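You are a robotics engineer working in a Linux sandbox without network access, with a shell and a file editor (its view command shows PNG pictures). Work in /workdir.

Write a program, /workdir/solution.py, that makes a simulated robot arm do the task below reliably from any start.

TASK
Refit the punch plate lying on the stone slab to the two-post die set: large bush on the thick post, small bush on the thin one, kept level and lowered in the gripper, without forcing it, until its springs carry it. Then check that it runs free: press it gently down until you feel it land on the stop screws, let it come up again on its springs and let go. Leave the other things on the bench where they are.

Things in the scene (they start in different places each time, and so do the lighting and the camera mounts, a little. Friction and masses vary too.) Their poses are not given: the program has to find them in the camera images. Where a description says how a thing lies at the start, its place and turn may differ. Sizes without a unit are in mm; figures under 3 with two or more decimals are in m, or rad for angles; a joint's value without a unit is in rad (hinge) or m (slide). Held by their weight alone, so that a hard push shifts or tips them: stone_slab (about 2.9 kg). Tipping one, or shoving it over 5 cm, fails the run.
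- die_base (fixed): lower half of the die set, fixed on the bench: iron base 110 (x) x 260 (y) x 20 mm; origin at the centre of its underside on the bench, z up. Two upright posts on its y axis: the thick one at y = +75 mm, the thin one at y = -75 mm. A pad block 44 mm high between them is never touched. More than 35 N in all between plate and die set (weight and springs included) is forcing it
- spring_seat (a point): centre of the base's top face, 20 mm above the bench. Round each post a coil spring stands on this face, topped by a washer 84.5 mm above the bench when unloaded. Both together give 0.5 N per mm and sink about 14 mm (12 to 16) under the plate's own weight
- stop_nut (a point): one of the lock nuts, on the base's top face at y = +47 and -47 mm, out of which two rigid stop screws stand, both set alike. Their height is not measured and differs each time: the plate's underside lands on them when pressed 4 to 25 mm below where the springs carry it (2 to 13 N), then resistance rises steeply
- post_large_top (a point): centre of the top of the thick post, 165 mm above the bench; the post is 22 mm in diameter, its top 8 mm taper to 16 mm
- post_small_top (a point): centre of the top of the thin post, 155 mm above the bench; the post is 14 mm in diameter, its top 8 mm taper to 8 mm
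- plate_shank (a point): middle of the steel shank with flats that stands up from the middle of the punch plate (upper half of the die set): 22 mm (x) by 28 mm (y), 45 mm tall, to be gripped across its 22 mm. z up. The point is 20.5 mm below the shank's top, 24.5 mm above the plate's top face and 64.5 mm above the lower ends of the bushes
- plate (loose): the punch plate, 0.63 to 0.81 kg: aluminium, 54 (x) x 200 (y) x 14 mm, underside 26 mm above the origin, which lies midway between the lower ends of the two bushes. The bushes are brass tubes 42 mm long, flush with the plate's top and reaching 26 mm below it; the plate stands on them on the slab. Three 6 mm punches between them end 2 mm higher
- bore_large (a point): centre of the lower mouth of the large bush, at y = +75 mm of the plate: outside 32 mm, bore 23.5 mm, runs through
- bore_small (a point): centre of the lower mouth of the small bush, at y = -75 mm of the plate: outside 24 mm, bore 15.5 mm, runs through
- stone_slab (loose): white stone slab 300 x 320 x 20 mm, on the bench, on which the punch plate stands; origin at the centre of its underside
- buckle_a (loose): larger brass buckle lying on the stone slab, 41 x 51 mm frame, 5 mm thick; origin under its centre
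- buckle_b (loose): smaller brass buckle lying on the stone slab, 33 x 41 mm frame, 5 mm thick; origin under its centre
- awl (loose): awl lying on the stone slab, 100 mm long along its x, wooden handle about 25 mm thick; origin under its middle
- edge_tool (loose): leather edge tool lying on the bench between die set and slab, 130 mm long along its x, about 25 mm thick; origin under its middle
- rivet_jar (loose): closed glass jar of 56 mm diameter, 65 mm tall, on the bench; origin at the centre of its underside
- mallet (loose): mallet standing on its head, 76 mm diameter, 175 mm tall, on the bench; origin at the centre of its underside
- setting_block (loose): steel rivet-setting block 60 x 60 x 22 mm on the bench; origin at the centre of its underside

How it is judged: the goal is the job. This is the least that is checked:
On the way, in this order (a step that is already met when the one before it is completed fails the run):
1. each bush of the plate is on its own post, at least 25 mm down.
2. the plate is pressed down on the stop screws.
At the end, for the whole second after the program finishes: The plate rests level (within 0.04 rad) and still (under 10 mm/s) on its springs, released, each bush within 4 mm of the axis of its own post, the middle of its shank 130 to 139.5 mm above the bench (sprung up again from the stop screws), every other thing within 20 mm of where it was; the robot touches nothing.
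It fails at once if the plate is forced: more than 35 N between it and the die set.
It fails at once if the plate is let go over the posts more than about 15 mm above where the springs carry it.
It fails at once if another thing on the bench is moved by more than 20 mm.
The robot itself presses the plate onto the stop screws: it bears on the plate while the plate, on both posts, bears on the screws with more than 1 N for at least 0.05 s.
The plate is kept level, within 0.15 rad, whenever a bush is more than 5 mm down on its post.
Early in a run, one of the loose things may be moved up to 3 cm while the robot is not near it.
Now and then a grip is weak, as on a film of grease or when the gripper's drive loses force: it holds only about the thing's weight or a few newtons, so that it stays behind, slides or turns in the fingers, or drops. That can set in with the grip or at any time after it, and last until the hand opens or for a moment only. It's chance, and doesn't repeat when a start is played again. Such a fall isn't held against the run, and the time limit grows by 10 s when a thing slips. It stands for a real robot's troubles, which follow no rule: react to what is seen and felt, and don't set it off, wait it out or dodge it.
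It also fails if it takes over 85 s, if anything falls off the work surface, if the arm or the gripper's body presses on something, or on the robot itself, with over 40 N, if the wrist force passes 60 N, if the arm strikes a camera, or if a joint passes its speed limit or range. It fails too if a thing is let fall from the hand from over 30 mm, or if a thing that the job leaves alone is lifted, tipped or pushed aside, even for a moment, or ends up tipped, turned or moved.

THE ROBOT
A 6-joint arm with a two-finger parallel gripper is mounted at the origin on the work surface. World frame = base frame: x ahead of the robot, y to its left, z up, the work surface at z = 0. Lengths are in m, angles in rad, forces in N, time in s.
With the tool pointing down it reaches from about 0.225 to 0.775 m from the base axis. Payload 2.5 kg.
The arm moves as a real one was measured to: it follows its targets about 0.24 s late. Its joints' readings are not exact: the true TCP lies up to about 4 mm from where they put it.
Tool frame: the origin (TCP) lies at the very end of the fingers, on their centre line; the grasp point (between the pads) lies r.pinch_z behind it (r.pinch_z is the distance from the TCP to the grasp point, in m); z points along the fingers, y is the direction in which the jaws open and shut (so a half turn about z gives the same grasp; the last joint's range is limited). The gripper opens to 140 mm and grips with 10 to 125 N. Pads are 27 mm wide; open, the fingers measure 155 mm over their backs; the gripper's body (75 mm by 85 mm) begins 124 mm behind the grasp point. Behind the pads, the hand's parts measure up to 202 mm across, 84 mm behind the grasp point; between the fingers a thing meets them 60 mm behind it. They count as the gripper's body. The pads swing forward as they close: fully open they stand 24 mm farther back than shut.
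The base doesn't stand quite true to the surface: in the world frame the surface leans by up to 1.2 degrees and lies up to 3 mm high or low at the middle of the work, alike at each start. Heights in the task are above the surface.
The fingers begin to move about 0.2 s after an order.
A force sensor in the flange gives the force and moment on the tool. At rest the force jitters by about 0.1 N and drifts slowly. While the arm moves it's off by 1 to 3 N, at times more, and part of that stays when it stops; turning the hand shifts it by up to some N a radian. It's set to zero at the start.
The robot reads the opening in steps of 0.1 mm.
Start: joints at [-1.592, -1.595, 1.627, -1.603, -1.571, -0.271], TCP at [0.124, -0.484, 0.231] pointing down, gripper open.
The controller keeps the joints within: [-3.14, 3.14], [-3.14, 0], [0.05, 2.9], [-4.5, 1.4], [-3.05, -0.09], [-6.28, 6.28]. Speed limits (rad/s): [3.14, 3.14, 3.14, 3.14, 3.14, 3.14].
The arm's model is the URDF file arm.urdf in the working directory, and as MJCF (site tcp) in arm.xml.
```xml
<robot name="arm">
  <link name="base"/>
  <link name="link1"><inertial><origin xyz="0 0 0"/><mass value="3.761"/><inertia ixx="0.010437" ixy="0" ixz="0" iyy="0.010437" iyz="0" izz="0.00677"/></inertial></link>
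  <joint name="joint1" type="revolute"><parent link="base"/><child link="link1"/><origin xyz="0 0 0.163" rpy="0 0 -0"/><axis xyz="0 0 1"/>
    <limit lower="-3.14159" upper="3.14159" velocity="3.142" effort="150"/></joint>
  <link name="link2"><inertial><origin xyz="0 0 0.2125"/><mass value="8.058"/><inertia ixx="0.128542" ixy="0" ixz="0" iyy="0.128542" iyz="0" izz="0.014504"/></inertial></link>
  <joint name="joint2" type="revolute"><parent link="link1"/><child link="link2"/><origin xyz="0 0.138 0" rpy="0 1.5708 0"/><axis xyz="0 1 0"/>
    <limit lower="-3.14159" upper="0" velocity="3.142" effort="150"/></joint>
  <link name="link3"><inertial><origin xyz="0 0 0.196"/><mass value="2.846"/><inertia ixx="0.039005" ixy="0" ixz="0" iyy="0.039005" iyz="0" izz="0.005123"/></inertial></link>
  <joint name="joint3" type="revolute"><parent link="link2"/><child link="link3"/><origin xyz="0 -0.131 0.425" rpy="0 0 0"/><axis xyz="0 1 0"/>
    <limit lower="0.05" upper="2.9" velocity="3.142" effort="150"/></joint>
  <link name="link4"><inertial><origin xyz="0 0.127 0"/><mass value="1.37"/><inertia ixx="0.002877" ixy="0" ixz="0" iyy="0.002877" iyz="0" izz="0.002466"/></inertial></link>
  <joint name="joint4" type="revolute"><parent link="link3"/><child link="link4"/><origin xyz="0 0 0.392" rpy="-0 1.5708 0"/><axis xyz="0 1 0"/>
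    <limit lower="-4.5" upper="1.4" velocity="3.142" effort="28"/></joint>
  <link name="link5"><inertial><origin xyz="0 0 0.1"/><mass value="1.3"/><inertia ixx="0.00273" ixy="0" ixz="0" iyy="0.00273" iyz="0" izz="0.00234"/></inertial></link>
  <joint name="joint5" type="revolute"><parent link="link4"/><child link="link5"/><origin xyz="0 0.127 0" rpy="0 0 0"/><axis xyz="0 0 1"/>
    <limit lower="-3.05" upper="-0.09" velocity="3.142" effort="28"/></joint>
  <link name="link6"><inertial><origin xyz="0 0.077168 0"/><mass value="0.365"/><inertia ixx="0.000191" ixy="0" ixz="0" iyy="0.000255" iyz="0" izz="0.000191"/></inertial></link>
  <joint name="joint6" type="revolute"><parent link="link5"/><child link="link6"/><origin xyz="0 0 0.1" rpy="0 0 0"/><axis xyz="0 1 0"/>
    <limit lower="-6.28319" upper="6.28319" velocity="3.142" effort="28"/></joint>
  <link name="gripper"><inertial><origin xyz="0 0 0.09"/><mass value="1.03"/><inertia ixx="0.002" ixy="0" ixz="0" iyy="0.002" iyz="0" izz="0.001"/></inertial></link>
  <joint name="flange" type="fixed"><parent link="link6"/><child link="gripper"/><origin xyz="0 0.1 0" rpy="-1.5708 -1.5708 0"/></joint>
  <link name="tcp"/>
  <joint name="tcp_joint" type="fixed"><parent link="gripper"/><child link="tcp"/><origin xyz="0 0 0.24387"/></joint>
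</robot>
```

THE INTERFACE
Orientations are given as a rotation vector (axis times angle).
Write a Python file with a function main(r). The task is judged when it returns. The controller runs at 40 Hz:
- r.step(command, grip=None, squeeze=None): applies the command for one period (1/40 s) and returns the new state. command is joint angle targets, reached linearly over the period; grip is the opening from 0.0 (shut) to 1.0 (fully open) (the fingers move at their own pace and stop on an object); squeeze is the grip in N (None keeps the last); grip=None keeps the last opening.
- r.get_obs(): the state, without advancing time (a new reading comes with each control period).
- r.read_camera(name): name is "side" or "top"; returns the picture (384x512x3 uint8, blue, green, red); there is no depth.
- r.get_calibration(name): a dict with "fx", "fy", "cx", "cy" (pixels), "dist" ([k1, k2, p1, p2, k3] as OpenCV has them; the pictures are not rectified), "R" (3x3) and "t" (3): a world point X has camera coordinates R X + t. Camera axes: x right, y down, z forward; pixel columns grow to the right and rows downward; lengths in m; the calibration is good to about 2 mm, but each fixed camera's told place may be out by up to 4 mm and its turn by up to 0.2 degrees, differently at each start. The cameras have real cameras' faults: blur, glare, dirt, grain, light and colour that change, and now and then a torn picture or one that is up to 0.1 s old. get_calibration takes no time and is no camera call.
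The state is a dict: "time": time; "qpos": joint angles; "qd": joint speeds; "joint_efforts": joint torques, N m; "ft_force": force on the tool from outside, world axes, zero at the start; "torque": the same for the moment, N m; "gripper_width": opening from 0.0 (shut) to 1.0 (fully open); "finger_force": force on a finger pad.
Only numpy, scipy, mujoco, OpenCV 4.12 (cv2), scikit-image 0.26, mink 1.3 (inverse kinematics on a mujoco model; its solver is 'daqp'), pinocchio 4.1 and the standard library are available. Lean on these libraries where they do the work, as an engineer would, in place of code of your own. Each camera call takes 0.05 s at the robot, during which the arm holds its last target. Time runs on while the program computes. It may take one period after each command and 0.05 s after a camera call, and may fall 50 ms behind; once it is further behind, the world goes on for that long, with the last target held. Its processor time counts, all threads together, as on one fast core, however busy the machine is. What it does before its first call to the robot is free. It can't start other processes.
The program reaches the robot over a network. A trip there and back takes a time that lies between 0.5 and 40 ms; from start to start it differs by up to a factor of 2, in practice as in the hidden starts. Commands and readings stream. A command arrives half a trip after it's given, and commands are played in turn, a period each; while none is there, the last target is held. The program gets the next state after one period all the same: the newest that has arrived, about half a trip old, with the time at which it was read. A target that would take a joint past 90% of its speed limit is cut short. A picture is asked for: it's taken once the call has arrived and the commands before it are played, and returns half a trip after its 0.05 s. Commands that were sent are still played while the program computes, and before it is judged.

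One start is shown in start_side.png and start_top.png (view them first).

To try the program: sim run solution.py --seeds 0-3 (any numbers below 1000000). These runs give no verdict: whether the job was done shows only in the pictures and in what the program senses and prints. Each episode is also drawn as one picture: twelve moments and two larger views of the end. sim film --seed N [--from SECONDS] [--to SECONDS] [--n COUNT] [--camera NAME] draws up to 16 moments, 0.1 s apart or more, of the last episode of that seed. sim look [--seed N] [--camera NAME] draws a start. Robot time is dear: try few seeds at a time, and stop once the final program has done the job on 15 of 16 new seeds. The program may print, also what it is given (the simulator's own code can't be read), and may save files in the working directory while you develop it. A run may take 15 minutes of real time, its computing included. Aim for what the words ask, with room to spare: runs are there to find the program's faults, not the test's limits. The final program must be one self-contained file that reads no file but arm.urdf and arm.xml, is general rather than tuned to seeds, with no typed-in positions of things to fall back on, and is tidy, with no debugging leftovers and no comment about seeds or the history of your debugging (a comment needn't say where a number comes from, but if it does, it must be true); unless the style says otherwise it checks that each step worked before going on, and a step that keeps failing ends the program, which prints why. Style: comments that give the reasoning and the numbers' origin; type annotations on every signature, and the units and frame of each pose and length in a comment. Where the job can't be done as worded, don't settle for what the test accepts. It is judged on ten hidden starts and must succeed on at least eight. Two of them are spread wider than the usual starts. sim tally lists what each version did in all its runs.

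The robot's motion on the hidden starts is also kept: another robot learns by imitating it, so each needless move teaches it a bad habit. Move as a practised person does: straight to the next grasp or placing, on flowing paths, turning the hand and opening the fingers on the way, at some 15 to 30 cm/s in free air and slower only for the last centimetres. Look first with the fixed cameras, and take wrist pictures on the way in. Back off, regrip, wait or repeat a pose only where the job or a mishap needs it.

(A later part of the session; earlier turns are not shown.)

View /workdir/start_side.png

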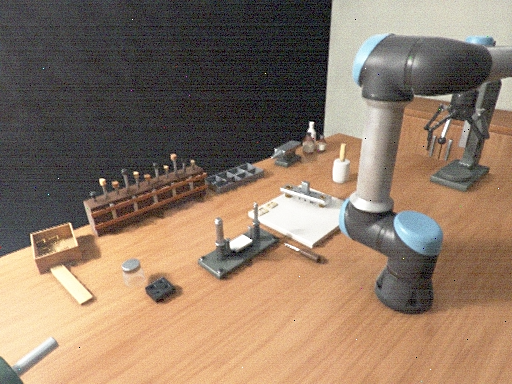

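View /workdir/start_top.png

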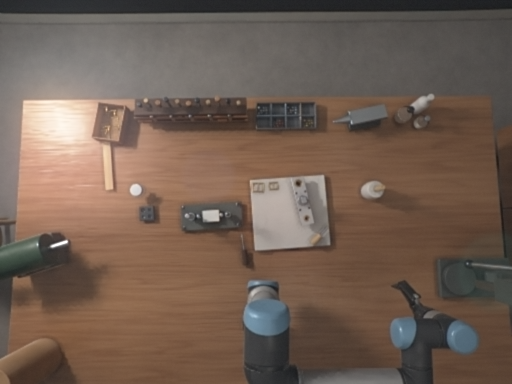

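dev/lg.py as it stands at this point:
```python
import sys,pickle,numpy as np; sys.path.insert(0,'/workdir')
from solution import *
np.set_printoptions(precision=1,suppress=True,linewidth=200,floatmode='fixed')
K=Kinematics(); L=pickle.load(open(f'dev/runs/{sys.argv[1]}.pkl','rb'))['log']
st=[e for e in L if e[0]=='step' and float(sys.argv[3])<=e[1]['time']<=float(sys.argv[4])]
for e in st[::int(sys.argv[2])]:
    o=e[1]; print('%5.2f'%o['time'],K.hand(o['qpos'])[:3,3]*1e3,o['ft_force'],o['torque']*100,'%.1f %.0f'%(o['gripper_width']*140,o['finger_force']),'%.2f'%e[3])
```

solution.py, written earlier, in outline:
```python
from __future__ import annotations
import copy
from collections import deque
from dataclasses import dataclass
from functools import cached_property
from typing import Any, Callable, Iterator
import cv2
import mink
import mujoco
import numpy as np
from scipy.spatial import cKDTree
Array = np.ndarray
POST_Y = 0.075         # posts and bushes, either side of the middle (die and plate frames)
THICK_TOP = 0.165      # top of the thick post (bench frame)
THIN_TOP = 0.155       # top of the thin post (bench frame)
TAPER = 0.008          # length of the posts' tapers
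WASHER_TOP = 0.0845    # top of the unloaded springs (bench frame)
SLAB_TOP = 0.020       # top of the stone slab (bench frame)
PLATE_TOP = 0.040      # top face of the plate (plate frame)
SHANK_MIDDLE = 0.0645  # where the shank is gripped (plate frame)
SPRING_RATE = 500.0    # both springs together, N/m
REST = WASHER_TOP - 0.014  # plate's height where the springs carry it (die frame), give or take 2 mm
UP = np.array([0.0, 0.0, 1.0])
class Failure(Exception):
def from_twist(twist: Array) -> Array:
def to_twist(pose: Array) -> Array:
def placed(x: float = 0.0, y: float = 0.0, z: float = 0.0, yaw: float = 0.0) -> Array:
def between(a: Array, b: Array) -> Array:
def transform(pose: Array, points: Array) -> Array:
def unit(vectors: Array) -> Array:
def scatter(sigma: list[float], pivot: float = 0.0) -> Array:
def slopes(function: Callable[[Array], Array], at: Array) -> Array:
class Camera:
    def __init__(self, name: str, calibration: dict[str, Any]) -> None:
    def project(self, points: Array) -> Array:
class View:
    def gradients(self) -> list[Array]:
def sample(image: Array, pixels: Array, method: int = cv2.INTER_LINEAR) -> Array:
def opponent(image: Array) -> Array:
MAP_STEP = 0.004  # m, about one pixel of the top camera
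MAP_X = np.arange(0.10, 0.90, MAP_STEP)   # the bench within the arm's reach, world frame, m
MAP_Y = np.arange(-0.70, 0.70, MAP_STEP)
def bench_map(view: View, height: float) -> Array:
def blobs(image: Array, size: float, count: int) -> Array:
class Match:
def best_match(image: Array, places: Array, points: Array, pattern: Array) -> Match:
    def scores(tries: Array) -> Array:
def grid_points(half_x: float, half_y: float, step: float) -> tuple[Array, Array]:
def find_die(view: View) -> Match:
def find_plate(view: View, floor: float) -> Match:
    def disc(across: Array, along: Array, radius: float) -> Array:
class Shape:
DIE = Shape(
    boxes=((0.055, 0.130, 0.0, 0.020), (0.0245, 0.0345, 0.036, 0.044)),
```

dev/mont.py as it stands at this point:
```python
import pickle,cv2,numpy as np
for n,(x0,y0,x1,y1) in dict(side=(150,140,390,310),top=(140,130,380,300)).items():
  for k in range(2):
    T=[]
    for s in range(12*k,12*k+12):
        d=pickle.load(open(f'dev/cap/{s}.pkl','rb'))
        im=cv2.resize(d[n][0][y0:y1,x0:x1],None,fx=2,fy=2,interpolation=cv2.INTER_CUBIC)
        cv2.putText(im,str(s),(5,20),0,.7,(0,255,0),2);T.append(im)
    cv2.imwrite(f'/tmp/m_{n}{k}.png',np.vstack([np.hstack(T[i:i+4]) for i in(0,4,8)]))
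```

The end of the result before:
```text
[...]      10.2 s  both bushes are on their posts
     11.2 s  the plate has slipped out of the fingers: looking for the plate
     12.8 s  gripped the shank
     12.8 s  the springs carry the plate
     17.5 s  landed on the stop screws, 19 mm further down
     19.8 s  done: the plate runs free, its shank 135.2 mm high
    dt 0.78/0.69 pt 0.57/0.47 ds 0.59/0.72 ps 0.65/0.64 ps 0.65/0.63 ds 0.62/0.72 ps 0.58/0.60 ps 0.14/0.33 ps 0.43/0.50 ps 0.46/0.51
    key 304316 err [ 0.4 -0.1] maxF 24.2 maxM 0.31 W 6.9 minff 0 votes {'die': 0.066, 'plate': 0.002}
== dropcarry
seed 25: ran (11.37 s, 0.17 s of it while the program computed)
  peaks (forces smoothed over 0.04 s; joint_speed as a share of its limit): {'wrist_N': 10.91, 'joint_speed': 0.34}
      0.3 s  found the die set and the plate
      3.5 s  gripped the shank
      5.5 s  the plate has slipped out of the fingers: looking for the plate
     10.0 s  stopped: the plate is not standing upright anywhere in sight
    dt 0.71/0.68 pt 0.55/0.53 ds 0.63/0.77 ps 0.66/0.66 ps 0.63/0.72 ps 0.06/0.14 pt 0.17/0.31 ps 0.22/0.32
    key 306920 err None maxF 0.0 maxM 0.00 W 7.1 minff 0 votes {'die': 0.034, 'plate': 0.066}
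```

```bash
cd /workdir; python dev/lg.py 2521 2 5 11; python dev/lg.py 2521 8 14.2 22;  sim film --seed 25 --from 5 --to 10 --n 8 --camera side
```

```bash
cd /workdir; ls -t pics | head -3; cp pics/$(ls -t pics | grep '^film.*_25' | head -1) /tmp/a.png
```

View /tmp/a.png

```text
 5.02 [638.0 175.9  67.2] [-0.8 -0.1  0.2] [-0.5  3.4 -0.1] 38.0 0 0.00
 5.07 [638.0 175.9  67.0] [-0.7 -0.0  0.3] [-0.6  4.5  0.8] 25.4 0 0.00
 5.12 [638.3 175.9  67.3] [-0.6  0.2  7.7] [ 9.3 15.9 -1.2] 19.3 99 0.00
 5.17 [638.3 175.9  67.3] [-1.5  0.2  6.1] [ 1.5 33.6 -1.2] 19.3 99 0.00
 5.22 [638.3 175.9  67.3] [-1.7 -0.1  6.4] [ 1.6 41.3 -2.4] 19.3 99 0.00
 5.27 [638.3 175.9  67.3] [-0.9  0.1  4.2] [ 3.4 14.6 -1.7] 19.3 99 0.00
 5.32 [638.2 175.9  67.4] [ 0.3 -0.3 -1.3] [  6.7 -30.4  -0.2] 19.3 98 0.00
 5.37 [637.8 175.9  67.6] [-0.9 -0.4 -8.0] [-2.7  2.9  1.3] 19.3 98 0.00
 5.42 [637.3 175.8  68.3] [-1.4 -0.2 -8.8] [-3.6  7.7 -0.6] 19.3 98 0.00
 5.47 [637.3 175.8  70.4] [-1.2  0.0 -8.3] [-4.1  1.9  0.1] 19.3 98 0.00
 5.52 [637.3 175.8  73.7] [-1.0 -0.1 -8.3] [-4.0  0.3  0.4] 19.3 98 0.00
 5.57 [637.3 175.8  78.3] [-0.9  0.0 -8.6] [-4.2  1.8  0.1] 19.3 98 0.00
 5.62 [637.4 175.8  84.3] [-1.4 -0.2 -8.5] [-2.3 -0.1 -1.0] 20.1 68 0.00
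 5.67 [637.5 175.8  91.6] [-1.8  0.2 -7.7] [-4.1  6.4 -0.2] 20.1 68 0.00
 5.72 [637.8 175.8  99.1] [-1.6  0.3 -5.9] [-4.0 -3.9  0.7] 20.1 68 0.00
 5.77 [638.1 175.8 105.2] [-0.6 -0.1 -4.7] [-2.9 -3.1  0.8] 20.1 68 0.00
 5.82 [638.1 175.8 108.9] [-0.6  0.1 -6.3] [-3.7 -0.0 -0.5] 20.1 68 0.00
 5.87 [638.0 175.8 110.5] [-0.7 -0.3 -6.2] [-3.9  1.4  0.3] 20.1 68 0.00
 5.92 [637.9 175.8 110.4] [-0.9 -0.3 -7.1] [-3.3  6.0 -0.5] 19.1 105 0.00
 5.97 [637.8 175.8 109.0] [-0.9  0.0 -7.0] [-3.6  1.7  0.2] 19.1 105 0.00
 6.02 [637.6 175.8 107.1] [-1.2 -0.5 -8.0] [-3.4  1.6  0.1] 19.1 105 0.00
 6.07 [637.5 175.8 105.3] [-0.6 -0.3 -7.8] [-2.9  0.9 -0.2] 19.1 105 0.00
 6.12 [637.5 175.8 103.8] [-0.7  0.4 -7.7] [-4.2  1.6  0.7] 19.1 105 0.00
 6.17 [637.5 175.8 102.5] [-0.5 -0.2 -7.2] [-3.8  0.8  0.3] 19.1 105 0.00
 6.22 [637.5 175.8 101.4] [-0.4 -0.2 -7.0] [-4.1  1.8  0.4] 19.1 105 0.00
 6.27 [637.5 175.8 100.4] [-0.6  0.1 -6.9] [-3.2  1.7 -0.7] 19.1 105 0.00
 6.32 [637.5 175.8  99.5] [-0.8  0.0 -6.9] [-3.7  2.6 -0.1] 19.1 105 0.00
 6.37 [637.5 175.8  98.7] [-1.0  0.1 -7.0] [-3.8  1.6  0.1] 19.1 105 0.00
 6.42 [637.5 175.8  97.9] [-0.9  0.0 -7.0] [-3.1  1.1 -1.0] 19.1 105 0.00
 6.47 [637.5 175.8  97.1] [-0.6 -0.4 -7.2] [-3.4  2.6  0.2] 19.1 105 0.00
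 6.52 [637.5 175.8  96.3] [-0.6 -0.1 -7.1] [-2.3  2.0 -0.4] 19.1 105 0.00
 6.57 [637.5 175.8  95.5] [-0.6 -0.6 -7.6] [-3.6  2.0  1.5] 19.1 105 0.00
 6.62 [637.5 175.8  94.8] [-0.9 -0.1 -7.3] [-4.6  1.6  1.7] 19.1 105 0.00
 6.67 [637.5 175.8  94.0] [-0.6 -0.1 -7.2] [-3.9  2.5  0.8] 19.1 105 0.00
 6.72 [637.5 175.8  93.3] [-0.9  0.0 -7.3] [-3.3  0.8  0.6] 19.1 105 0.00
 6.77 [637.5 175.8  92.5] [-0.7  0.1 -7.1] [-3.1  2.0  1.4] 19.1 105 0.00
 6.82 [637.5 175.8  91.8] [-0.8  0.2 -7.4] [-3.1  1.8  0.3] 19.1 105 0.00
 6.87 [637.5 175.8  91.0] [-0.8 -0.2 -7.2] [-3.7  1.4 -0.1] 19.1 105 0.00
 6.92 [637.5 175.8  90.3] [-0.7 -0.2 -7.6] [-4.0  2.3  0.4] 19.1 105 0.00
 6.97 [637.5 175.8  89.5] [-1.1 -0.4 -7.2] [-4.1  1.8  0.2] 19.1 105 0.00
 7.02 [637.5 175.8  88.8] [-0.8  0.1 -7.0] [-3.0  2.4 -0.8] 19.1 105 0.00
 7.07 [637.5 175.8  88.0] [-0.8 -0.3 -7.3] [-3.1  1.3  0.3] 19.1 105 0.00
 7.12 [637.5 175.8  87.3] [-0.6 -0.5 -7.2] [-4.3  2.2  0.4] 19.1 105 0.00
 7.17 [637.5 175.8  86.6] [-0.5 -0.1 -7.2] [-3.6  1.0  0.6] 19.1 105 0.00
 7.22 [637.5 175.8  85.8] [-0.5  0.0 -7.0] [-5.1  1.0  0.7] 19.1 105 0.00
 7.27 [637.5 175.8  85.1] [-0.8  0.0 -7.5] [-4.5  1.5 -1.4] 19.1 105 0.00
 7.32 [637.4 175.8  84.3] [-0.9 -0.0 -7.8] [-3.9 -0.4 -0.3] 19.1 105 0.00
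 7.37 [637.4 175.8  83.6] [-0.7 -0.1 -7.4] [-3.6  2.1  0.5] 19.1 105 0.00
 7.42 [637.5 175.8  82.8] [-0.6 -0.0 -7.2] [-3.4  2.2 -0.3] 19.1 105 0.00
 7.47 [637.4 175.8  82.1] [-0.4  0.1 -7.1] [-3.2  2.1 -1.1] 19.1 105 0.00
 7.52 [637.4 175.8  81.3] [-0.8 -0.1 -7.3] [-4.4  0.6  0.8] 19.1 105 0.00
 7.57 [637.4 175.8  80.6] [-0.8 -0.2 -7.5] [-3.6  1.3  1.2] 19.1 105 0.00
 7.62 [637.4 175.8  79.9] [-0.4 -0.3 -7.8] [-3.7  1.6  0.5] 19.1 105 0.00
 7.67 [637.4 175.8  79.1] [-0.4 -0.1 -7.4] [-3.4  0.7  0.3] 19.1 105 0.00
 7.72 [637.4 175.8  78.4] [-0.9  0.0 -7.4] [-3.1  1.0 -0.3] 19.1 105 0.00
 7.77 [637.4 175.8  77.6] [-0.9  0.3 -7.3] [-3.4  1.1  0.9] 19.1 105 0.00
 7.82 [637.4 175.8  76.9] [-0.5  0.2 -7.2] [-2.9  2.0 -0.5] 19.1 105 0.00
 7.87 [637.4 175.8  76.1] [-0.5  0.4 -7.5] [-3.0  2.0  0.8] 19.1 105 0.00
 7.92 [637.4 175.8  75.4] [-0.7 -0.0 -7.2] [-4.5  0.4  0.1] 19.1 105 0.00
 7.97 [637.4 175.8  74.6] [-0.9  0.1 -7.2] [-3.5  1.6  0.1] 19.1 105 0.00
 8.02 [637.4 175.8  73.9] [-0.7  0.2 -7.3] [-3.2  0.6 -0.0] 19.1 105 0.00
 8.07 [637.4 175.8  73.2] [-0.6  0.1 -7.1] [-3.3  1.1  0.9] 19.1 105 0.00
 8.12 [637.4 175.8  72.4] [-0.9  0.0 -7.1] [-2.8  0.3 -0.5] 19.1 105 0.00
 8.17 [637.4 175.8  71.7] [-0.3  0.2 -7.1] [-2.9  0.9 -0.4] 19.1 105 0.00
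 8.22 [637.4 175.8  70.9] [-0.4  0.3 -7.3] [-3.4  2.0  0.3] 19.1 105 0.00
 8.27 [637.4 175.8  70.2] [-0.6 -0.1 -7.4] [-2.7  1.6 -0.6] 19.1 105 0.00
 8.32 [637.4 175.8  69.4] [-1.1 -0.0 -7.4] [-3.5  2.0 -0.6] 19.1 105 0.00
 8.37 [637.4 175.8  68.7] [-0.5 -0.1 -7.2] [-3.5  0.8  0.1] 19.1 105 0.37
 8.42 [637.4 175.8  68.0] [-0.8 -0.2 -7.4] [-4.2 -0.3 -0.5] 19.1 105 0.37
 8.47 [637.5 175.8  67.4] [-1.1 -0.7 -3.4] [-9.6  3.8 -0.6] 19.1 106 0.37
 8.52 [637.8 175.9  67.4] [-2.1 -0.4  1.5] [-9.0 50.3 -1.0] 19.1 106 0.37
 8.57 [637.9 175.9  67.3] [-0.0  0.2 -5.8] [  6.8 -24.5   0.8] 21.4 25 0.37
 8.62 [637.9 175.9  67.0] [-0.7 -0.4  0.0] [-0.5  3.6  0.3] 33.1 0 0.37
 8.78 [638.0 175.9  66.7] [-0.7 -0.2  0.1] [0.1 3.0 0.9] 52.0 0 0.37
 8.83 [638.0 175.9  66.7] [-0.8  0.0  0.2] [1.1 3.5 0.1] 52.0 0 0.37
 8.88 [638.0 175.8  66.7] [-1.1 -0.1  0.2] [0.5 3.3 0.4] 52.0 0 0.00
 8.93 [638.0 175.8  66.6] [-0.9 -0.1  0.1] [-0.4  3.1  1.0] 52.0 0 0.00
 8.98 [638.0 175.7  66.6] [-0.8 -0.4  0.3] [-0.4  3.4  1.1] 52.0 0 0.00
 9.03 [638.1 175.7  66.6] [-1.0 -0.3  0.1] [-0.6  2.8  0.3] 52.0 0 0.00
 9.08 [638.1 175.7  66.5] [-0.7 -0.2  0.0] [-0.7  3.3  1.2] 44.1 0 0.00
 9.13 [638.1 175.7  66.5] [-0.8 -0.3  0.0] [0.0 2.7 0.9] 31.7 0 0.00
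 9.18 [638.1 175.6  66.5] [-2.8  1.5 12.7] [ 27.0 101.5  -9.6] 20.3 58 0.00
 9.23 [638.3 175.6  66.9] [-0.8 -0.1  4.2] [ 1.1  8.1 -1.9] 19.3 99 0.00
 9.28 [638.3 175.6  66.8] [-0.9  0.0  3.7] [ 4.7 10.4 -3.6] 19.3 99 0.00
 9.33 [638.3 175.6  66.9] [-0.8 -0.1  3.2] [ 6.3  5.6 -4.6] 19.3 99 0.00
 9.38 [638.2 175.6  66.9] [ 0.0  0.3 -0.8] [  8.5 -30.8   0.0] 19.3 98 0.00
 9.43 [638.0 175.6  67.0] [-0.6 -0.1 -6.2] [-0.3 -8.7  0.1] 19.3 98 0.00
 9.48 [637.5 175.5  67.5] [-0.8 -0.1 -8.6] [-4.1  9.3 -0.1] 19.3 98 0.00
 9.53 [637.4 175.5  69.0] [-0.4 -0.8 -8.5] [-3.9  2.4  0.1] 19.3 98 0.00
 9.58 [637.4 175.5  71.7] [-0.9 -0.5 -8.3] [-4.0 -0.1 -0.1] 19.3 98 0.00
 9.63 [637.4 175.5  75.7] [-1.1 -0.1 -8.8] [-4.4  1.2 -0.0] 19.3 98 0.00
 9.68 [637.4 175.5  80.9] [-0.5 -0.3 -8.5] [-3.8 -0.4 -0.8] 19.3 98 0.00
 9.73 [637.5 175.5  87.6] [-0.8 -0.3 -8.5] [-3.9  0.7 -0.5] 19.3 98 0.00
 9.78 [637.6 175.5  95.6] [-2.1 -0.3 -8.6] [-1.7  0.7  0.6] 19.3 98 0.00
 9.83 [637.8 175.4 105.1] [-1.0  0.4 -8.6] [-1.2 -0.7  0.5] 19.3 98 0.00
 9.88 [637.9 175.1 115.9] [-0.6 -0.5 -8.8] [ 0.8 -0.9  0.8] 19.3 98 0.00
 9.93 [638.0 174.5 127.6] [-0.3  0.5 -8.8] [ 3.9 -1.7  0.2] 19.3 98 0.00
 9.98 [638.0 173.5 140.1] [-0.8  0.6 -8.1] [ 5.7 -2.9  0.2] 19.3 98 0.00
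10.03 [637.8 172.0 153.0] [ 0.1  0.7 -4.4] [13.8 -4.5 -0.5] 19.3 91 0.00
10.08 [637.3 169.9 166.0] [-0.8  0.7 -8.7] [17.6  0.0  1.0] 18.7 107 0.00
10.13 [636.7 166.9 179.0] [-1.1  0.4 -7.7] [ 6.4  3.0 -0.0] 18.7 107 0.00
10.18 [636.0 163.7 190.9] [-0.4 -0.7 -5.7] [-16.3  -2.1   0.2] 18.7 107 0.00
10.23 [635.4 161.2 199.9] [-0.8 -1.5 -5.1] [-20.7   0.1  -1.0] 18.7 107 0.00
10.28 [634.7 159.5 205.7] [-0.5 -1.0 -5.1] [-20.5   4.6   0.2] 18.7 107 0.00
10.33 [634.2 158.6 208.6] [-0.5 -1.0 -5.5] [-19.0   5.4  -0.1] 18.7 107 0.00
10.38 [634.0 158.6 209.1] [-0.8 -0.9 -5.5] [-15.7   2.2  -0.4] 18.7 107 0.00
10.43 [633.9 159.2 207.4] [-0.9 -0.6 -5.7] [-13.3   5.9  -0.1] 18.7 107 0.00
10.48 [634.1 160.3 204.1] [-1.1 -0.7 -5.8] [-9.5  3.8  0.5] 18.7 107 0.00
10.53 [634.4 161.7 199.6] [-0.3 -1.1 -7.2] [-7.5  2.7  0.5] 18.7 107 0.00
10.58 [634.8 163.2 194.2] [-0.3 -0.9 -5.9] [-3.8  2.5 -0.3] 18.7 107 0.00
10.63 [635.2 164.9 188.1] [-1.6  0.2 -7.1] [-3.2  2.1 -0.1] 18.7 107 0.00
10.68 [635.7 166.5 181.7] [-0.7  0.5 -7.4] [-2.4  0.8  1.5] 18.7 107 0.00
10.73 [636.1 168.0 174.9] [-0.4 -0.6 -6.7] [-1.5  0.7  0.2] 18.7 107 0.00
10.78 [636.4 169.4 168.0] [-0.3  0.6 -7.3] [-0.9  0.8 -0.6] 18.7 107 0.00
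10.83 [636.8 170.7 160.8] [-0.7  0.4 -7.2] [-1.0  0.6 -0.3] 18.7 107 0.00
10.88 [637.1 171.9 153.6] [-0.6 -0.3 -6.8] [-0.1  0.1  0.5] 18.7 107 0.00
10.93 [637.3 172.8 146.3] [-0.6  0.4 -7.3] [-0.1  0.4 -0.2] 18.7 107 0.00
10.98 [637.5 173.6 139.0] [-0.5 -0.1 -7.9] [-0.5 -0.3 -0.2] 18.7 107 0.00
14.20 [638.2 175.4  68.4] [-0.9 -0.4  0.1] [ 1.3  3.1 -0.5] 52.0 0 0.00
14.40 [638.4 175.4  66.8] [-0.6  0.1  0.3] [-0.6  3.5  0.2] 31.7 0 0.00
14.60 [638.7 175.4  67.0] [-1.9 -0.0  5.9] [-3.3 49.0 -3.6] 19.3 99 0.00
14.80 [637.8 175.3  68.9] [-0.9 -0.4 -9.4] [-4.2  3.5 -0.5] 19.3 98 0.00
15.00 [637.9 175.3  87.5] [-0.2 -0.5 -9.3] [-3.0  0.0  1.4] 19.3 98 0.00
15.20 [638.4 174.3 127.6] [-0.7  0.2 -8.1] [ 3.7 -2.7 -0.6] 19.3 98 0.00
15.40 [637.0 166.7 179.1] [ 1.3  1.0 -6.3] [14.2 -5.7 -1.1] 19.3 98 0.00
15.60 [631.1 143.4 226.8] [-0.9  1.5 -6.9] [22.8 -6.4  0.3] 19.3 98 0.00
15.80 [619.6 100.2 252.3] [-0.3  0.7 -7.0] [ 5.1 -2.2  0.7] 19.3 98 0.00
16.00 [605.9  48.8 258.6] [-0.2  0.2 -8.0] [-2.6  1.3  0.2] 19.3 98 0.00
16.20 [591.9  -4.2 259.8] [-0.1  1.7 -8.7] [-4.1  0.7  0.3] 19.3 98 0.00
16.40 [577.8 -57.3 260.0] [ 1.2 -1.0 -7.4] [-3.5  1.6 -1.0] 19.3 98 0.00
16.60 [ 563.8 -110.4  260.1] [ 1.2 -0.3 -7.4] [-2.9  1.6 -1.2] 19.3 98 0.00
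16.80 [ 549.7 -163.6  260.0] [ 1.0  0.8 -6.3] [-4.2  0.4 -1.6] 19.3 98 0.00
17.00 [ 535.6 -217.0  260.0] [ 2.2  0.1 -7.0] [-3.6 -0.1 -2.0] 19.3 98 0.00
17.20 [ 521.4 -270.6  260.0] [ 0.9  0.9 -6.3] [-2.3  0.7 -1.7] 19.3 98 0.00
17.40 [ 507.5 -322.6  258.0] [ 1.8 -0.8 -8.0] [-21.3   6.3  -2.3] 19.3 98 0.00
17.60 [ 497.1 -360.0  250.0] [ 1.9 -1.6 -6.8] [-36.6   9.7  -2.5] 19.3 98 0.00
17.80 [ 492.8 -374.2  241.3] [ 1.1  0.2 -7.7] [-17.0   4.5  -1.6] 19.3 98 0.00
18.00 [ 491.8 -377.3  238.6] [ 1.5  0.5 -7.5] [-6.8  1.9 -1.7] 19.3 98 0.00
18.32 [ 491.6 -378.0  238.0] [ 1.3  0.3 -7.3] [-4.1  0.5 -3.1] 19.3 98 0.00
18.52 [ 491.5 -378.0  237.9] [ 0.9  0.3 -6.8] [-3.9  1.3 -2.4] 19.3 98 0.00
18.72 [ 491.5 -378.0  237.9] [-0.1 -0.0 -7.2] [-5.4 -0.1 -1.1] 19.3 98 0.00
18.92 [ 491.4 -378.0  237.9] [-1.1 -0.3 -7.6] [-5.5 -0.3 -0.9] 19.3 98 0.00
19.12 [ 491.3 -378.0  237.8] [-3.4 -1.7 -7.5] [-7.6 -1.3 -0.8] 19.3 98 0.00
19.32 [ 491.3 -377.9  237.8] [-2.7 -4.1 -7.1] [-6.6 -3.4 -1.9] 19.3 98 0.00
19.52 [ 491.2 -377.9  237.8] [-3.8 -3.9 -7.0] [-6.9 -2.4 -4.4] 19.3 98 0.00
19.72 [ 491.1 -377.9  237.8] [-3.8 -5.6 -8.2] [-6.4 -2.7 -7.2] 19.3 98 0.00
19.92 [ 491.0 -377.9  237.7] [-2.7 -7.9 -6.7] [ -7.4  -2.0 -11.6] 19.3 98 0.00
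20.12 [ 491.0 -377.8  237.7] [-1.8 -9.7 -7.9] [ -6.9  -0.6 -14.7] 19.3 98 0.00
20.32 [ 490.9 -377.8  237.7] [-0.9 -9.2 -6.9] [ -6.8   0.3 -16.1] 19.3 98 0.00
20.52 [ 490.8 -377.7  237.7] [  0.7 -10.3  -7.4] [ -8.5   0.1 -19.5] 19.3 98 0.00
20.72 [ 490.7 -377.7  237.6] [  1.0 -10.8  -7.9] [ -9.0   0.9 -21.4] 19.3 98 0.00
20.92 [ 490.7 -377.7  237.6] [  1.0 -10.7  -7.5] [ -8.5   0.8 -21.0] 19.3 98 0.00
21.23 [ 490.7 -377.7  237.6] [  1.4 -10.6  -7.9] [ -8.7   2.2 -20.6] 19.3 98 0.00
21.43 [ 490.8 -377.2  237.1] [  1.2 -10.4  -7.2] [-14.8   2.4 -20.5] 19.3 98 0.00
21.63 [ 491.4 -373.5  232.4] [  0.9 -10.5  -7.5] [ -8.6   0.4 -21.5] 19.3 98 0.00
21.83 [ 492.0 -369.3  224.7] [  1.7 -10.5  -7.2] [ -4.1   0.4 -20.8] 19.3 98 0.00
picture: /workdir/pics/part_1_25.png
```

```text
part_1_25.png
film_56_25.png
film_55_24.png
```

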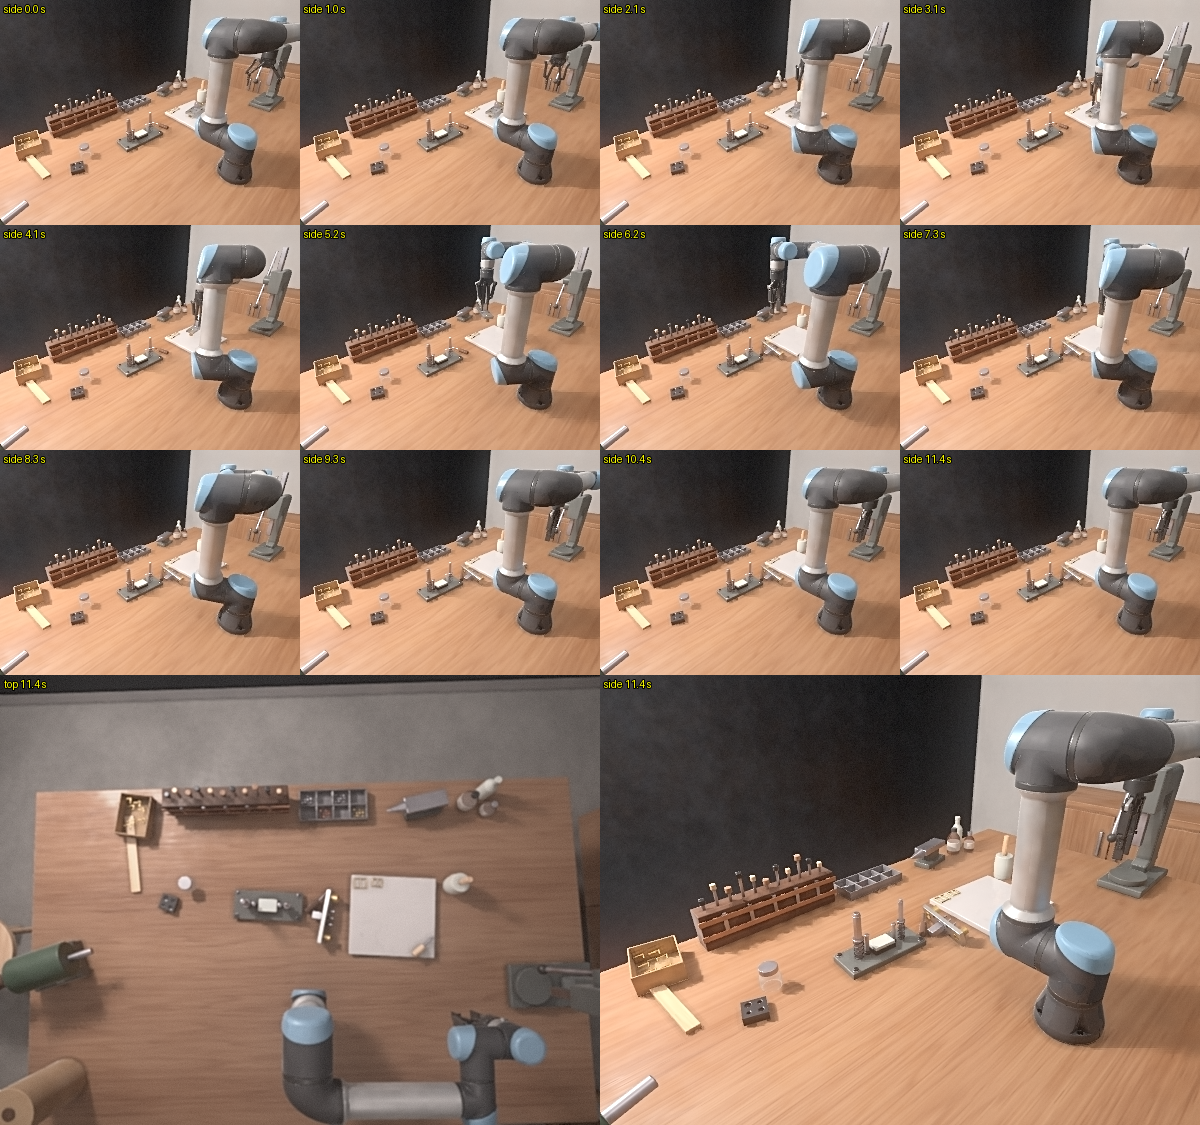

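```bash
cd /workdir; cat > dev/play.py <<'E'
import sys,pickle,numpy as np; sys.path.insert(0,'/workdir')
import solution as S
np.set_printoptions(precision=3,suppress=True,linewidth=200)
L=pickle.load(open(f'dev/runs/{sys.argv[1]}.pkl','rb'))['log']
class P:
    pinch_z=.0188; i=0
    def n(s,k):
        e=L[s.i]; s.i+=1; assert e[0]==k,(e[0],k); return e[1]
    def get_obs(s): return s.n('obs')
    def get_calibration(s,n): return s.n('cal')
    def read_camera(s,n): return s.n('pic')
    def step(s,c,**k): return s.n('step')
_o=S.Belief.observe
def obs(self,name,view,upset=None):
    s=_o(self,name,view,upset); T=self.part(self.state,name,view.joints); print('    ',name,view.camera.name,s,self.vote,T[:3,3],'yaw %.3f'%S.heading(np.eye(4),T),'q6 %.2f'%view.joints[5]); return s
S.Belief.observe=obs
S.main(P())
E
python dev/play.py 2521
```

```text
     die top Sighting(quality=0.727898698661931, score=0.678357841089651, moved=False) {'die': 0.0012861610506924802, 'plate': 0.05006948077248017} [ 0.493 -0.379 -0.   ] yaw -3.128 q6 -0.27
     plate top Sighting(quality=0.5848019475686552, score=0.5638585038264174, moved=False) {'die': 0.0012861610506924802, 'plate': 0.05165229590803466} [0.637 0.175 0.021] yaw -2.745 q6 -0.27
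     die side Sighting(quality=0.528663744937051, score=0.6720925357933423, moved=False) {'die': 0.00042000489266149623, 'plate': 0.05165229590803466} [ 0.494 -0.378  0.   ] yaw -3.129 q6 -0.27
     plate side Sighting(quality=0.6756398614693643, score=0.64775289121389, moved=False) {'die': 0.00042000489266149623, 'plate': 0.06295225302054475} [0.638 0.176 0.021] yaw -2.745 q6 -0.27
  0.3 s  found the die set and the plate
     plate side Sighting(quality=0.6651830349352518, score=0.644525070426378, moved=False) {'die': 0.00042000489266149623, 'plate': 0.074070392413491} [0.639 0.176 0.021] yaw -2.746 q6 1.23
  5.2 s  gripped the shank
  8.3 s  the grip gave way in the lift: looking for the plate
     plate side Sighting(quality=0.6617877179612358, score=0.6448065356315137, moved=False) {'die': 0.00042000489266149623, 'plate': 0.036925458491866} [0.639 0.176 0.021] yaw -2.744 q6 1.24
  9.3 s  gripped the shank
 13.5 s  the grip gave way in the lift: looking for the plate
     plate side Sighting(quality=0.6480751447278571, score=0.6416825324746409, moved=False) {'die': 0.00042000489266149623, 'plate': 0.0370311469541441} [0.639 0.175 0.021] yaw -2.741 q6 1.24
 14.5 s  gripped the shank
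     die side Sighting(quality=0.48611709808794024, score=0.666609135434547, moved=False) {'die': 0.019012382400412343, 'plate': 0.0370311469541441} [ 0.495 -0.379 -0.001] yaw 0.013 q6 0.68
     plate side Sighting(quality=0.6236666641545656, score=0.5636515420934212, moved=False) {'die': 0.019012382400412343, 'plate': 0.060457165092488316} [ 0.493 -0.378  0.192] yaw -3.129 q6 0.68
     die side Sighting(quality=0.6116041935684978, score=0.7032540740761153, moved=False) {'die': 0.043739547059150265, 'plate': 0.060457165092488316} [ 0.495 -0.378 -0.001] yaw 0.011 q6 -2.46
     plate side Sighting(quality=0.7030652775300208, score=0.5671431265499824, moved=False) {'die': 0.043739547059150265, 'plate': 0.06673111833328159} [ 0.491 -0.385  0.192] yaw 0.009 q6 -2.46
 24.6 s  both bushes are on their posts
 26.9 s  the springs carry the plate
 31.4 s  landed on the stop screws, 19 mm further down
     plate side Sighting(quality=0.4543362117246197, score=0.5145607672423157, moved=False) {'die': 0.043739547059150265, 'plate': 0.05521110873206646} [ 0.494 -0.375  0.07 ] yaw 0.011 q6 -2.45
 33.5 s  done: the plate runs free, its shank 134.3 mm high
```

```bash
cd /workdir; cat > dev/t5.py <<'E'
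import sys,pickle,glob; sys.path.insert(0,'/workdir')
from solution import *
from dataclasses import replace
np.set_printoptions(precision=0,suppress=True,linewidth=250)
K=Kinematics(); q=np.array([-1.5923,-1.5945,1.6272,-1.6035,-1.5708,-0.2713]); data=[]
def add(top,side):
    d,p=find_die(top),find_plate(top,.02); b=Belief(K,.0188); yaw=(d.place[2]+np.pi/2)%np.pi-np.pi/2
    b.put('die',placed(*d.place[:2],0,yaw),STANDING); b.vote['die']=9
    b.observe('die',top); b.observe('die',side); data.append((b,top,side))
for s in range(24):
    d=pickle.load(open(f'dev/cap/{s}.pkl','rb')); add(*[View(Camera(n,d['cal'][n]),np.mean(d[n][:k],0).astype('f4'),q) for n,k in(('top',3),('side',2))])
L=pickle.load(open('dev/runs/2521.pkl','rb'))['log']; C={e[2]:Camera(e[2],e[1]) for e in L if e[0]=='cal'}; P=[e[1] for e in L if e[0]=='pic']
add(View(C['top'],np.mean(P[:3],0).astype('f4'),q),View(C['side'],np.mean(P[3:5],0).astype('f4'),q))
sc=K.screens(q)
def ev(name,shape,k):
    o=[]
    for b,*V in data:
        v=V[k]; p=b.apparent(b.state,'die',v); f=[OutlineFit(v,shape,x,sc) for x in(p,p@placed(yaw=np.pi))]
        o.append([x.score(np.zeros(6)) for x in f])
    o=np.array(o); m=(o[:,0]-o[:,1])*1e3; print(name,'%.3f'%o[:,0].mean(),'%.1f'%m.mean(),m)
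ev('side',DIE,1); ev('top',DIE,0)
for a,b in((.014,.01),(.015,.011),(.016,.012),(.017,.013),(.018,.014)):
    sh=replace(DIE,rods=DIE.rods+((.075,.03,.0845,a,a),(-.075,.03,.0845,b,b)))
    ev(f'side {a}',sh,1)
    ev(f'top {a}',replace(sh,rims=DIE.rims+tuple((y,.0845,r,h) for y,r in((.075,a),(-.075,b)) for h in(1,-1))),0)
b,top,side=data[-1]; c=side.camera.project(b.apparent(b.state,'die',side)[:3,3]).astype(int); c2=top.camera.project(b.apparent(b.state,'die',top)[:3,3]).astype(int)
cv2.imwrite('/tmp/a.png',np.hstack([cv2.resize(side.image[c[1]-50:c[1]+20,c[0]-40:c[0]+40],None,fx=9,fy=9,interpolation=2),cv2.resize(top.image[c2[1]-35:c2[1]+35,c2[0]-40:c2[0]+40],None,fx=9,fy=9,interpolation=2)]).clip(0,255).astype('u1'))
E
python dev/t5.py
```

View /tmp/a.png

```text
side 0.737 32.0 [42. 44. 38. 25. 30. 35. 33. 17. 38. 25. 45. 36. 38. 23. 31. 37. 26. 48. 24. 32. 13. 43. 25. 37. 13.]
top 0.701 5.2 [ 5.  5.  3.  8.  1.  5.  4. 12.  2. 12.  1.  4.  7.  8.  6.  7.  2.  4.  6. 12.  0. -1.  9.  7. -0.]
side 0.014 0.736 45.7 [58. 53. 58. 55. 48. 40. 27. 22. 43. 36. 60. 53. 46. 23. 48. 57. 39. 56. 35. 46. 41. 63. 38. 58. 40.]
top 0.014 0.689 2.4 [  2.   3.  10.   7.   2.  -4.   8.  13.   1.   5.  -0.  17.   3.   5.  -9.   9. -10.   4.   5.   1.  -4. -11.  -4.  10.  -4.]
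side 0.015 0.736 48.1 [67. 52. 62. 51. 56. 44. 35. 25. 48. 34. 63. 57. 38. 20. 50. 63. 38. 61. 28. 39. 48. 67. 48. 60. 47.]
top 0.015 0.693 8.6 [13. 11. 14. 10.  8.  1. 13. 19.  4. 14.  2. 21.  8. 10. -3. 14. -0.  6.  9. 10.  6. -1.  3. 20.  5.]
side 0.016 0.734 47.5 [72. 50. 59. 39. 50. 44. 38. 25. 50. 33. 64. 63. 33. 28. 49. 58. 41. 53. 31. 42. 42. 66. 57. 54. 43.]
top 0.016 0.691 13.0 [ 8. 23. 11. 24.  3.  8. 11. 24.  3. 25.  2. 17. 18. 13. 12. 12.  9.  7. 14. 18. 17.  2.  9. 19. 17.]
side 0.017 0.730 39.8 [57. 49. 39. 35. 32. 49. 36. 24. 47. 32. 46. 50. 31. 34. 46. 43. 40. 41. 33. 38. 22. 53. 53. 44. 23.]
top 0.017 0.691 17.6 [12. 15. 14. 28.  9. 12. 19. 26.  9. 28. 12. 22. 19. 16. 23. 15. 17. 15. 18. 22. 22. 11. 12. 22. 22.]
side 0.018 0.725 33.9 [39. 46. 35. 33. 18. 51. 34. 23. 40. 38. 36. 36. 35. 40. 43. 25. 39. 35. 31. 35. 16. 35. 42. 30. 16.]
top 0.018 0.690 20.3 [18. 11. 13. 27. 11. 16. 24. 26. 16. 28. 19. 23. 24. 19. 31. 17. 21. 15. 22. 30. 21. 14. 17. 23. 21.]
```

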